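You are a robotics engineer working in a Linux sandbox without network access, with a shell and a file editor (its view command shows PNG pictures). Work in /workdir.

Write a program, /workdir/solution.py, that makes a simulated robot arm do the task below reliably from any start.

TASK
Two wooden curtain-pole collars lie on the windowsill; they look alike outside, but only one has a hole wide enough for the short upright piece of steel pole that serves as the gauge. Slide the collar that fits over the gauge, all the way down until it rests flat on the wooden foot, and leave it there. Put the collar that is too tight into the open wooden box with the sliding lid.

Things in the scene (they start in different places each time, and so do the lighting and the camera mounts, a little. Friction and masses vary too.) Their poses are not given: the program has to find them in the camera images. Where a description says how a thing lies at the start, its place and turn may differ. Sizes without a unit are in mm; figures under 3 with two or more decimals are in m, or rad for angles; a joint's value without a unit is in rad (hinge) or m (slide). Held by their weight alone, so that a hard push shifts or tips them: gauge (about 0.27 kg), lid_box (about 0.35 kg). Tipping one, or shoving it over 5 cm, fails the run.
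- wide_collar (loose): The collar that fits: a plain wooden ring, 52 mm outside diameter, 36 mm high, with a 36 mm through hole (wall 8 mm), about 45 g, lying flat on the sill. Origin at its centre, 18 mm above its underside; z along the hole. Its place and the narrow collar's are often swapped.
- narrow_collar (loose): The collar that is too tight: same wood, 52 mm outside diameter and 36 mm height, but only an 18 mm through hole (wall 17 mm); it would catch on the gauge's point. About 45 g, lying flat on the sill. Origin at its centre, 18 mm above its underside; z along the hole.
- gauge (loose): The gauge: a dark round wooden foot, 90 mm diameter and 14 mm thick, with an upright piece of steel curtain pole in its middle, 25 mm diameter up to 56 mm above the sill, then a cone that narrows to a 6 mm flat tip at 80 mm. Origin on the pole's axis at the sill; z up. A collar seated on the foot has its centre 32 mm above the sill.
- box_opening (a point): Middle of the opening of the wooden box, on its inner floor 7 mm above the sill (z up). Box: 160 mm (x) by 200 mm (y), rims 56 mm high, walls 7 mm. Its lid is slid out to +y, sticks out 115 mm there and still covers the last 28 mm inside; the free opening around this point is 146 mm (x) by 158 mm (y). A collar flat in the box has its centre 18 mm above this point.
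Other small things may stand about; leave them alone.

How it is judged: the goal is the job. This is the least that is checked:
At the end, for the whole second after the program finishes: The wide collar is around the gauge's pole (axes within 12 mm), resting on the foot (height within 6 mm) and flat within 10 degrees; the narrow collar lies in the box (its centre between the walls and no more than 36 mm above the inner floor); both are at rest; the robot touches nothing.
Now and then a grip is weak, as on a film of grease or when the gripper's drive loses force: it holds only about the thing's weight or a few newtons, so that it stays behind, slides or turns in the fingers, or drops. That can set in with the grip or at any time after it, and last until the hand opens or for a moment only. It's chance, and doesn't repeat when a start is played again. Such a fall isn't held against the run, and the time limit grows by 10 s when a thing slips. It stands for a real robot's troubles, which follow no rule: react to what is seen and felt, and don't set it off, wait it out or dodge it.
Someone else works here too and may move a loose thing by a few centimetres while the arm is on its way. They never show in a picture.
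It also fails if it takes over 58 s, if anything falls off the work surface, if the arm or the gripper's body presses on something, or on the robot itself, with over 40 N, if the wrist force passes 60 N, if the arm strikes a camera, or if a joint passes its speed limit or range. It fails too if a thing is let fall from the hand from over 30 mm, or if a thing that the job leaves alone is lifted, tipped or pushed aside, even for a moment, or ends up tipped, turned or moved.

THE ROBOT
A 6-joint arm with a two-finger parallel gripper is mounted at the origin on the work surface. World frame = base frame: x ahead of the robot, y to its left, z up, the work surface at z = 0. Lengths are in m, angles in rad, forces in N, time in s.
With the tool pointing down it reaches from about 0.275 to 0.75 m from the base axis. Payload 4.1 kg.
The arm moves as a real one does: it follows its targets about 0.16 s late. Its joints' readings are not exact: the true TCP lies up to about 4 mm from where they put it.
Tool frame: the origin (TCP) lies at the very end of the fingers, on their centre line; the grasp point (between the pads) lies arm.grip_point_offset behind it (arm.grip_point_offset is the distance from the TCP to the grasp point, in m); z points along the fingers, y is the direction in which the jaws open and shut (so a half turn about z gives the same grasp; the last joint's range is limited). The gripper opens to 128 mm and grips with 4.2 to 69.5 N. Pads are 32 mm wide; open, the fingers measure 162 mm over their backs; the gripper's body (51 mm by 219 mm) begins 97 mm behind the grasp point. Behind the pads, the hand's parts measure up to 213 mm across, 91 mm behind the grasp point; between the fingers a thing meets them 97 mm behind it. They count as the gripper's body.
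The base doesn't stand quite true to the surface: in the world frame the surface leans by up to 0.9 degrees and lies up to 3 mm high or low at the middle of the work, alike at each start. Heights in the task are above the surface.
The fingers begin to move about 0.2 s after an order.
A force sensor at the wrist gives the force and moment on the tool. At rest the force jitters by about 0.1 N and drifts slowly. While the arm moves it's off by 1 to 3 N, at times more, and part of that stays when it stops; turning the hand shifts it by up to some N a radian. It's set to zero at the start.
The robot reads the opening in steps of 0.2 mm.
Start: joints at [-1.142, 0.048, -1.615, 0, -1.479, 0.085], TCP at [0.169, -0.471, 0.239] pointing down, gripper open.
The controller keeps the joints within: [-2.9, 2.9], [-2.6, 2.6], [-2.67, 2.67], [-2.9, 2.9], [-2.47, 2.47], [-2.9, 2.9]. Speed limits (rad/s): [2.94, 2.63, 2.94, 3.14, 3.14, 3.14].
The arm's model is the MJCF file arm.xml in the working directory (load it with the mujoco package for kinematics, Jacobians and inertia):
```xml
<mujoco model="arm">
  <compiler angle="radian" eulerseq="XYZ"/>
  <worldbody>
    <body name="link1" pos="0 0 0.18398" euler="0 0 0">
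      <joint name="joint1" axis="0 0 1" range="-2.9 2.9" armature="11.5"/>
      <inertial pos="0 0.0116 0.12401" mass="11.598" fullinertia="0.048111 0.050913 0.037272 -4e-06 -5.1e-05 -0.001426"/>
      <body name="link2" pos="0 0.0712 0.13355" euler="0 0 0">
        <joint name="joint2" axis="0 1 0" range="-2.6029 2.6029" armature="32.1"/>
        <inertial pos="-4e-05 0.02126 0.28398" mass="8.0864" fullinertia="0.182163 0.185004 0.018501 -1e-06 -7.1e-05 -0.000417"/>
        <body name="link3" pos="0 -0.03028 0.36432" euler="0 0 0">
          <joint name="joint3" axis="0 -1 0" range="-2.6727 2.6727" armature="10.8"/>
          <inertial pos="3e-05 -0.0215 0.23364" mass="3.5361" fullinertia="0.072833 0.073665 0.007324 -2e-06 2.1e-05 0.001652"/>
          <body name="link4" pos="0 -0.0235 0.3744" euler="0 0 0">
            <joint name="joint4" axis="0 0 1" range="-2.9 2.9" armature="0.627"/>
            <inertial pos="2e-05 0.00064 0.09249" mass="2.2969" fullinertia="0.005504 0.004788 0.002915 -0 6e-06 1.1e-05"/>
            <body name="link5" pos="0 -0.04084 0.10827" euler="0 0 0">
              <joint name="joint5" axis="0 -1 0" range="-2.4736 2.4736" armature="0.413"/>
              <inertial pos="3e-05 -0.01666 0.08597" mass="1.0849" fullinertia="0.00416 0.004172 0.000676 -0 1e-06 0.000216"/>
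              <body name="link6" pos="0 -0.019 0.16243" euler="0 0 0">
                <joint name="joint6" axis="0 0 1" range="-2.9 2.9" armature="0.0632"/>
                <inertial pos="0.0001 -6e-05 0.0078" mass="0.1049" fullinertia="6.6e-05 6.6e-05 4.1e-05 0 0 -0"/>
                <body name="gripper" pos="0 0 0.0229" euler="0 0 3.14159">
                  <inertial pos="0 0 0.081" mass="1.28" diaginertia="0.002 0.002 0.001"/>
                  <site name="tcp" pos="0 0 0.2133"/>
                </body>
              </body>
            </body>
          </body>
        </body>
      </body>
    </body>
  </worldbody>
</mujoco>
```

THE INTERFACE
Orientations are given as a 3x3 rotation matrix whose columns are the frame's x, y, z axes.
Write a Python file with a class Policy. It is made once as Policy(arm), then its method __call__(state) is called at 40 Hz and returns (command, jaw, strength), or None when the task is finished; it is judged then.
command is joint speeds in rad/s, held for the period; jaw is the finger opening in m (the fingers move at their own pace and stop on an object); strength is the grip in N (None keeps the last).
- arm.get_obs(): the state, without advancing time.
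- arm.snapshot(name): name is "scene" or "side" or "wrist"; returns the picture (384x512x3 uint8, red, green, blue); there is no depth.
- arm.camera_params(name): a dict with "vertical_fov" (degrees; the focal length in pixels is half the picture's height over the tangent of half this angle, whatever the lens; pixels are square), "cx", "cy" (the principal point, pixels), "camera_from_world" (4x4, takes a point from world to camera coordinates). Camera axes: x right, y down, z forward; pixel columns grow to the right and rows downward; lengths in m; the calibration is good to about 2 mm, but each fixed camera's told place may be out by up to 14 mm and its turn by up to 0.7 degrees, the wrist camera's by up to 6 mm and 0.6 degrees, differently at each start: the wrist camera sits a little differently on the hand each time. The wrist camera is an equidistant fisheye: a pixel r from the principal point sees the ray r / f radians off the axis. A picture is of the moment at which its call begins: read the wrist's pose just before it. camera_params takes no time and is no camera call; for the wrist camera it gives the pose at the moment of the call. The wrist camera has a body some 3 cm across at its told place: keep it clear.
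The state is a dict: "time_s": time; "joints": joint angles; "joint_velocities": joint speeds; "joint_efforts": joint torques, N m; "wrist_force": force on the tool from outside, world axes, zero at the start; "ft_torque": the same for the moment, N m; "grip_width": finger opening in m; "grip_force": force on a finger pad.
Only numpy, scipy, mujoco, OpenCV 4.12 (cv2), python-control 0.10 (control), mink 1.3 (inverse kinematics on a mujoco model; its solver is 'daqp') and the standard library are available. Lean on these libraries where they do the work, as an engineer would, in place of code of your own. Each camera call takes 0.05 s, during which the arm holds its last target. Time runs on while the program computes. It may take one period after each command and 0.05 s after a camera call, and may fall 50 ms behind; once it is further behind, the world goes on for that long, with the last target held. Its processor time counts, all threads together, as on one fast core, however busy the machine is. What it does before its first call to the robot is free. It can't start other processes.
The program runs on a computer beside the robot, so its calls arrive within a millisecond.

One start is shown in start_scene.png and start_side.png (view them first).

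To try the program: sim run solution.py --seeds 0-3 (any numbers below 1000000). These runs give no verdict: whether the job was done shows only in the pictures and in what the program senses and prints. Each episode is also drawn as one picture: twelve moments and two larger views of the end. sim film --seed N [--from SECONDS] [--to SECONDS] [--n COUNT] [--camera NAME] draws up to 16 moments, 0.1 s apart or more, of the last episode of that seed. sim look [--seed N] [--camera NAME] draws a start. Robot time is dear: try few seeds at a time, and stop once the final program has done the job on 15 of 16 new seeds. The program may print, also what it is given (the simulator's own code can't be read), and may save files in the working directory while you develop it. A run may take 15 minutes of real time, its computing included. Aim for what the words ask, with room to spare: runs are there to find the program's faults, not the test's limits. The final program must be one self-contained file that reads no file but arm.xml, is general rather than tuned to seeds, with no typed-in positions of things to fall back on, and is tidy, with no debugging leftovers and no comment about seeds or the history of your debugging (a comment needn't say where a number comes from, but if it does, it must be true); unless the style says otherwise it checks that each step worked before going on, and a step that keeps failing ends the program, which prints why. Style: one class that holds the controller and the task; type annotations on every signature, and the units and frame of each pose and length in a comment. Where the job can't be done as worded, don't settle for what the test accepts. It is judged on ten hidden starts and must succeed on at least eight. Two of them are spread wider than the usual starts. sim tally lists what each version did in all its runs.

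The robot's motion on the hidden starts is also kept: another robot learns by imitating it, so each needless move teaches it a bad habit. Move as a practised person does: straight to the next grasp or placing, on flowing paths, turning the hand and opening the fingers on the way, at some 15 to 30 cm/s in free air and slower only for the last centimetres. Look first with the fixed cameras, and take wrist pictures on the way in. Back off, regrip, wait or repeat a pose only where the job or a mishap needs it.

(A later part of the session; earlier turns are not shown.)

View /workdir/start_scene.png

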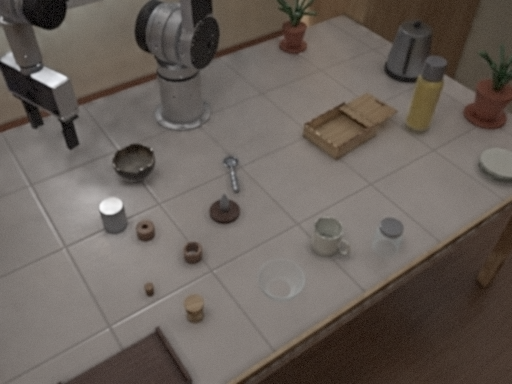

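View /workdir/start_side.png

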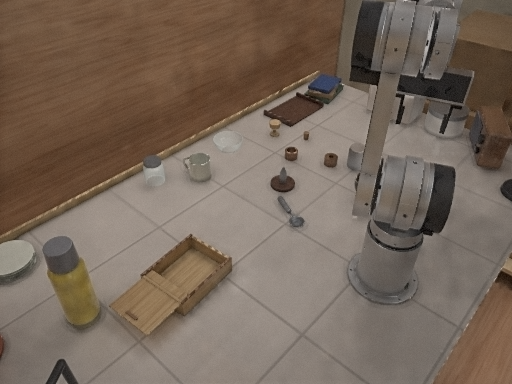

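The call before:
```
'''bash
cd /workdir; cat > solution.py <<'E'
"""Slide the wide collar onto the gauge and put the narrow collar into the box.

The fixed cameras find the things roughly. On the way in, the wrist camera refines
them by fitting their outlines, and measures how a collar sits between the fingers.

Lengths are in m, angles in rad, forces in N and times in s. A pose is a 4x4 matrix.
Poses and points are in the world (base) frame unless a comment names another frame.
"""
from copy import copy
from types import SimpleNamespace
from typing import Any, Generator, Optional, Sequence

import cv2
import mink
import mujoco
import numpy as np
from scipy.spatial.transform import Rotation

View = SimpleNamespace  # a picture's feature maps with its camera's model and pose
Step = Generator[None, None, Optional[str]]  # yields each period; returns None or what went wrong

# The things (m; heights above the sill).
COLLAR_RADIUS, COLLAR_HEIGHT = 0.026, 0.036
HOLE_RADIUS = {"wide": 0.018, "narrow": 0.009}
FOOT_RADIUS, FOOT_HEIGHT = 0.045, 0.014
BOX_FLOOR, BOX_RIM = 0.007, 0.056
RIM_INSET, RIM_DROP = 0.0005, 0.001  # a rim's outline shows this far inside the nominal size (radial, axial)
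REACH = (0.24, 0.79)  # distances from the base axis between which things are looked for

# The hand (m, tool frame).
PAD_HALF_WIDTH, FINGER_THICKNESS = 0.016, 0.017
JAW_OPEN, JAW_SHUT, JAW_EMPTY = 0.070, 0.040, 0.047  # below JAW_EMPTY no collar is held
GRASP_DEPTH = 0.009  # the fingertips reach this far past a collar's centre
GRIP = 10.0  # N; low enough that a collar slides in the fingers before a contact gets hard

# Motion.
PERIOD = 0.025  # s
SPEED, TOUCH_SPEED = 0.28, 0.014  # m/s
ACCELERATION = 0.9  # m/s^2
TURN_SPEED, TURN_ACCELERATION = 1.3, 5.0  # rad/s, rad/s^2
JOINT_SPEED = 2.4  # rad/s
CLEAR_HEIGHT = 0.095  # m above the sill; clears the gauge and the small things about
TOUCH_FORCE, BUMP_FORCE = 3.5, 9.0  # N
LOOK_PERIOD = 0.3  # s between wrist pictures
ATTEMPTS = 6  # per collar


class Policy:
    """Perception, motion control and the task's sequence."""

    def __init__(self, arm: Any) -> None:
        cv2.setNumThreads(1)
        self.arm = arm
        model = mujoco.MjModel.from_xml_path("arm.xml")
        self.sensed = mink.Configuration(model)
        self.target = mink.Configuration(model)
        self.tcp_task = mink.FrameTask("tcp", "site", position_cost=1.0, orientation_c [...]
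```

```text
None 0.31 b:0.61,0.55,0.32 b:0.74,0.40,0.39 g:0.76,0.35,0.23 g:0.84,0.35,0.30 c:0.96,0.96,0.40 c:0.98,0.97,0.37 w0.23 w0.24 w-0.36 w-0.66 
    ('box', [546.0, 335.0]) ('gauge', [462.0, 48.0]) ('wide', [419.0, -447.0]) ('narrow', [499.0, -162.0]) -1.0
None 0.40 b:0.82,0.76,0.22 b:0.70,0.67,0.45 g:0.77,0.21,0.21 g:0.84,0.31,0.30 c:0.98,0.94,0.32 c:0.97,0.93,0.36 w0.44 w0.62 w-0.63 w-0.86 
    ('box', [436.0, 289.0]) ('gauge', [542.0, -34.0]) ('wide', [548.0, -278.0]) ('narrow', [370.0, -352.0]) -17.0
None 0.38 b:0.78,0.72,0.30 b:0.69,0.60,0.46 g:0.75,0.14 g:0.85,0.32,0.29 c:0.80,0.74,0.26 c:0.85,0.85,0.40 w-1.11 w-0.33 w0.19 w0.30 
    ('box', [579.0, 248.0]) ('gauge', [490.0, -128.0]) ('wide', [509.0, -289.0]) ('narrow', [353.0, -180.0]) 7.0
None 0.39 b:0.66,0.66,0.32 b:0.68,0.62,0.45 g:0.84,0.26,0.22 g:0.86,0.38,0.28 c:0.87,0.84,0.34 c:0.95,0.90,0.39 w-0.91 w-0.68 w0.46 w0.32 
    ('box', [545.0, 307.0]) ('gauge', [522.0, -98.0]) ('wide', [431.0, -153.0]) ('narrow', [554.0, -270.0]) -9.0
None 0.33 b:0.53,0.51,0.26 b:0.63,0.52,0.40 g:0.89,0.35,0.29 g:0.86,0.26,0.26 c:0.80,0.69,0.46 c:0.96,0.78,0.34 w-0.45 w-0.81 w0.40 w0.47 
    ('box', [387.0, 227.0]) ('gauge', [592.0, -95.0]) ('wide', [663.0, -191.0]) ('narrow', [473.0, -240.0]) -14.0
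None 0.39 b:0.76,0.60,0.24 b:0.64,0.57,0.27 g:0.70,0.18,0.18 g:0.77,0.26,0.24 c:0.77,0.71,0.27 c:0.91,0.79,0.34 w0.41 w0.24 w-0.64 w-0.49 
    ('box', [466.0, 337.0]) ('gauge', [532.0, 72.0]) ('wide', [590.0, -268.0]) ('narrow', [500.0, -144.0]) -13.0
None 0.34 b:0.63,0.63,0.32 b:0.61,0.61,0.37 g:0.76,0.31,0.28 g:0.84,0.34,0.30 c:0.94,0.85,0.30 c:0.93,0.92,0.36 w-0.43 w-0.40 w0.45 w0.34 
    ('box', [619.0, 298.0]) ('gauge', [467.0, -30.0]) ('wide', [619.0, -96.0]) ('narrow', [475.0, -202.0]) -6.0
None 0.38 b:0.75,0.64,0.35 b:0.82,0.70,0.48 g:0.82,0.14 g:0.47,0.27,0.21 c:0.81,0.72,0.32 c:0.92,0.77,0.46 w0.25 w0.36 w-0.44 w-0.52 
    ('box', [535.0, 264.0]) ('gauge', [645.0, 120.0]) ('wide', [602.0, -240.0]) ('narrow', [511.0, -115.0]) 13.0
None 0.41 b:0.52,0.50,0.21 b:0.63,0.52,0.36 g:0.76,0.33,0.20 g:0.82,0.31,0.30 c:0.73,0.68,0.35 c:0.89,0.84,0.35 w0.29 w0.26 w-0.39 w-0.36 
    ('box', [569.0, 137.0]) ('gauge', [456.0, -83.0]) ('wide', [513.0, -318.0]) ('narrow', [413.0, -345.0]) -4.0
None 0.40 b:0.81,0.57,0.37 b:0.60,0.49,0.43 g:0.84,0.21,0.20 g:0.84,0.31,0.29 c:0.95,0.88,0.35 c:0.84,0.75,0.35 w0.45 w0.25 w-0.46 w-0.61 
    ('box', [562.0, 347.0]) ('gauge', [512.0, 27.0]) ('wide', [512.0, -104.0]) ('narrow', [402.0, -358.0]) 15.0
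None 0.37 b:0.76,0.64,0.45 b:0.68,0.54,0.42 g:0.67,0.22,0.18 g:0.68,0.26,0.22 c:0.79,0.76,0.26 c:0.88,0.71,0.28 w0.37 w0.19 w-0.35 w-0.53 
    ('box', [610.0, 154.0]) ('gauge', [501.0, -77.0]) ('wide', [483.0, -204.0]) ('narrow', [586.0, -180.0]) 11.0
None 0.44 b:0.86,0.76,0.37 b:0.72,0.64,0.42 g:0.77,0.37,0.21 g:0.71,0.34,0.25 c:0.95,0.92,0.29 c:0.90,0.81,0.32 w0.51 w0.37 w-0.83 w-0.70 
    ('box', [529.0, 207.0]) ('gauge', [502.0, -51.0]) ('wide', [384.0, -272.0]) ('narrow', [574.0, -388.0]) -13.0
0.39 14ms wide 9.8 [ 418.4 -442.6   19.3] [1.0] w 0.39 0 0 0 0 0 0 0 0 0 0 0 0 0 0 0 0 0 0 [0.0, 0.0]
0.74 14ms wide 0.8 [ 417.8 -443.2   20.2] [0.94] w 0.31 4 4 5 8 9 9 9 8 8 7 7 7 7 7 7 7 5 4 [0.0, 0.0]
1.07 17ms wide 1.4 [ 417.3 -444.5   21.7] [0.92] w 0.37 2 2 4 6 7 7 7 7 7 5 6 6 6 6 6 6 5 3 [0.0, 0.0]
1.39 14ms wide 0.7 [ 417.1 -445.2   22.7] [0.92] w 0.35 2 2 3 5 6 6 6 6 6 5 4 5 5 5 5 5 4 3 [0.0, 0.0]
1.72 14ms wide 0.6 [ 417.2 -445.9   24. ] [0.88] w 0.43 3 2 3 4 4 4 4 4 4 4 3 5 5 5 5 5 5 5 [0.0, 0.0]
3.19 28ms gauge None [471.7  45.8  -0. ] [0.69, 0.58, 0.0] held [  0.9   0.4 -14.2] -0.5 [0.0, 0.0]
4.72 9ms gauge 11.8 [460.   44.1   2.8] [0.98, 0.9] held [  0.8   0.2 -14.7] -0.0 [0.26, 0.0]
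5.07 9ms gauge 1.6 [460.9  45.4   1.5] [1.0, 0.9] held [  0.8   0.1 -14.8] 0.0 [0.26, 0.0]
5.42 9ms gauge 1.3 [462.1  46.1   0.9] [0.96, 0.95] held [  0.8   0.2 -14.8] 0.1 [0.27, 0.0]
5.74 9ms gauge 1.1 [463.2  46.1   0.7] [0.81, 0.92] held [  0.7   0.2 -14.5] -0.1 [0.15, 0.21]
6.09 10ms gauge 0.5 [463.4  46.5   1.1] [0.79, 0.91] held [ -0.2   0.4 -13.2] 0.1 [0.0, 0.34]
7.47 11ms narrow None [ 491.2 -161.9   18. ] [0.0] w 0.00 9 9 9 9 8 6 4 2 3 4 6 8 9 9 9 9 9 9 [0.55, 0.0]
8.04 13ms narrow 12.2 [ 503.2 -163.7   20.9] [1.0] w 0.00 8 8 8 8 7 6 4 3 1 1 2 2 2 2 4 6 8 8 [0.51, 0.31]
8.12 13ms narrow 0.2 [ 503.2 -164.    20.6] [0.96] w 0.00 8 8 8 8 7 6 4 3 2 2 2 2 2 2 3 5 6 8 [0.48, 0.24]
8.44 12ms narrow 0.8 [ 502.4 -164.3   20.6] [0.98] w -0.39 7 7 7 7 7 5 4 2 1 1 1 1 1 1 2 3 5 7 [0.61, 0.21]
8.79 12ms narrow 1.2 [ 501.3 -164.    20.6] [0.83] w -0.53 7 7 7 7 6 4 2 4 4 4 4 4 4 5 6 7 7 7 [0.34, 0.0]
9.14 13ms narrow 1.1 [ 500.3 -163.7   20.2] [0.79] w -0.54 8 8 7 7 5 6 8 8 8 8 8 8 6 6 7 8 8 8 [0.6, 0.0]
9.47 13ms narrow 0.3 [ 500.3 -163.4   20.1] [0.83] w -0.62 7 7 7 7 5 6 9 9 9 9 9 7 6 6 6 7 7 7 [0.0, 0.0]
10.74 6ms box None [563.  329.9  -0. ] [0.81, 0.0] held [  0.4   0.5 -13.7] 2.3 [0.0, 0.0]
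12.29 8ms box 13.6 [549.8 333.2  -1.9] [0.81, 0.96] held [  0.3   0.4 -13.7] 2.0 [0.0, 0.41]
12.64 8ms box 17.9 [552.  351.    0.1] [0.85, 0.67] held [  0.4   0.5 -14.1] 1.8 [0.0, 0.34]
12.97 21ms box 2.4 [551.7 348.6  -2.1] [0.69, 0.81, 0.88] held [  0.2   0.5 -13.5] 1.6 [0.0, 0.3]
13.29 7ms box 15.0 [552.2 333.7  -8.8] [0.85, 0.79] held [  0.2   0.2 -13.7] 2.5 [0.0, 0.28]
13.64 7ms box 1.1 [552.1 334.7  -8.2] [0.85, 0.79] held [  0.2   0.3 -13.5] 2.1 [0.0, 0.21]
15.09 5ms box None [552.1 334.7  -8.2] [0.0]  [0.0, 0.52]
15.67 6ms box 0.6 [552.2 334.1  -8.4] [0.73]  [0.0, 0.5]
1.32 11ms wide 26.1 [ 538.3 -291.5   20.3] [0.98] w 0.29 0 0 0 0 0 0 0 0 0 0 0 0 0 0 0 0 0 0 [0.0, 0.0]
1.65 11ms wide 2.0 [ 538.7 -293.4   22.5] [0.98] w 0.17 8 8 8 7 5 4 3 3 3 3 3 5 7 8 8 8 8 8 [0.0, 0.0]
1.98 12ms wide 20.0 [ 556.7 -302.2   21.8] [0.71] w 0.18 5 5 5 5 5 5 4 3 4 6 7 7 7 7 7 6 6 6 [0.06, 0.0]
2.33 12ms wide 1.2 [ 556.8 -303.5   22.6] [1.0] w 0.08 5 5 5 5 5 4 4 3 2 3 4 5 5 5 5 5 5 5 [0.0, 0.0]
3.90 10ms gauge None [528.5 -33.2  -0. ] [0.91, 0.0] held [  0.2   0.4 -13.7] -0.8 [0.0, 0.0]
4.60 10ms gauge 20.5 [532.  -53.3   4.4] [1.0, 1.0] held [ -0.1   0.2 -13.7] 0.1 [0.0, 0.0]
4.92 10ms gauge 1.8 [532.1 -51.6   2.3] [1.0, 0.9] held [ -0.1   0.2 -13.7] 0.1 [0.32, 0.0]
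5.28 10ms gauge 1.7 [533.7 -51.2   1.7] [1.0, 0.91] held [ -0.1   0.2 -13.7] 0.1 [0.37, 0.01]
5.62 10ms gauge 0.6 [534.2 -51.2   2.5] [0.88, 1.0] held [ -0.1   0.2 -13.6] 0.1 [0.08, 0.15]
5.97 10ms gauge 0.4 [534.7 -51.1   3.2] [0.72, 1.0] held [ -1.2   0.5 -11.8] -0.5 [0.0, 0.0]
7.28 11ms narrow None [ 384.  -352.7   18. ] [0.0] w 0.00 0 0 0 0 0 0 0 0 0 0 0 0 0 0 0 0 0 0 [0.6, 0.0]
7.85 11ms narrow None [ 384.  -352.7   18. ] [0.0] w 0.00 0 0 0 0 0 0 0 0 0 0 0 0 0 0 0 0 0 0 [0.52, 0.0]
8.38 11ms narrow None [ 384.  -352.7   18. ] [0.0] w 0.00 0 0 0 0 0 0 0 0 0 0 0 0 0 0 0 0 0 0 [0.43, 0.0]
8.70 12ms narrow 28.6 [ 362.  -371.    23.6] [0.98] w -0.73 2 1 0 0 0 0 1 3 5 8 9 9 9 9 9 9 6 4 [0.54, 0.0]
9.03 13ms narrow 1.0 [ 361.8 -370.    23.3] [0.94] w -0.66 4 2 2 1 1 1 2 3 4 6 7 8 8 8 8 8 8 7 [0.58, 0.0]
9.38 13ms narrow 1.3 [ 361.7 -368.7   23.8] [0.9] w -0.51 4 2 2 2 2 2 2 2 3 4 6 7 8 8 8 8 8 6 [0.52, 0.0]
9.70 13ms narrow 0.8 [ 362.3 -368.1   24.3] [0.9] w -0.51 3 4 4 4 4 4 4 4 3 5 5 5 5 5 5 5 5 4 [0.0, 0.0]
11.05 7ms box None [429. 285.  -0.] [0.96, 0.0] held [ -0.1   0.5 -12.3] 2.4 [0.0, 0.0]
13.15 7ms box 16.1 [431.6 269.1  -0.9] [1.0, 0.92] held [ -0.2   0.6 -12.2] 3.0 [0.63, 0.19]
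13.50 7ms box 1.4 [431.6 270.4  -2.3] [1.0, 0.9] held [ -0.3   0.5 -12. ] 2.7 [0.66, 0.17]
13.82 7ms box 3.2 [434.1 272.4  -1.4] [1.0, 0.83] held [ -0.1   0.5 -12.3] 2.5 [0.08, 0.16]
14.15 7ms box 9.8 [437.1 281.8  -0.7] [0.96, 0.69] held [ -0.2   0.5 -12.2] 2.7 [0.0, 0.19]
15.82 6ms box None [437.1 281.8  -0.7] [0.0]  [0.0, 0.71]
16.40 6ms box 13.5 [434.3 268.5  -6.7] [0.75]  [0.0, 0.89]
```

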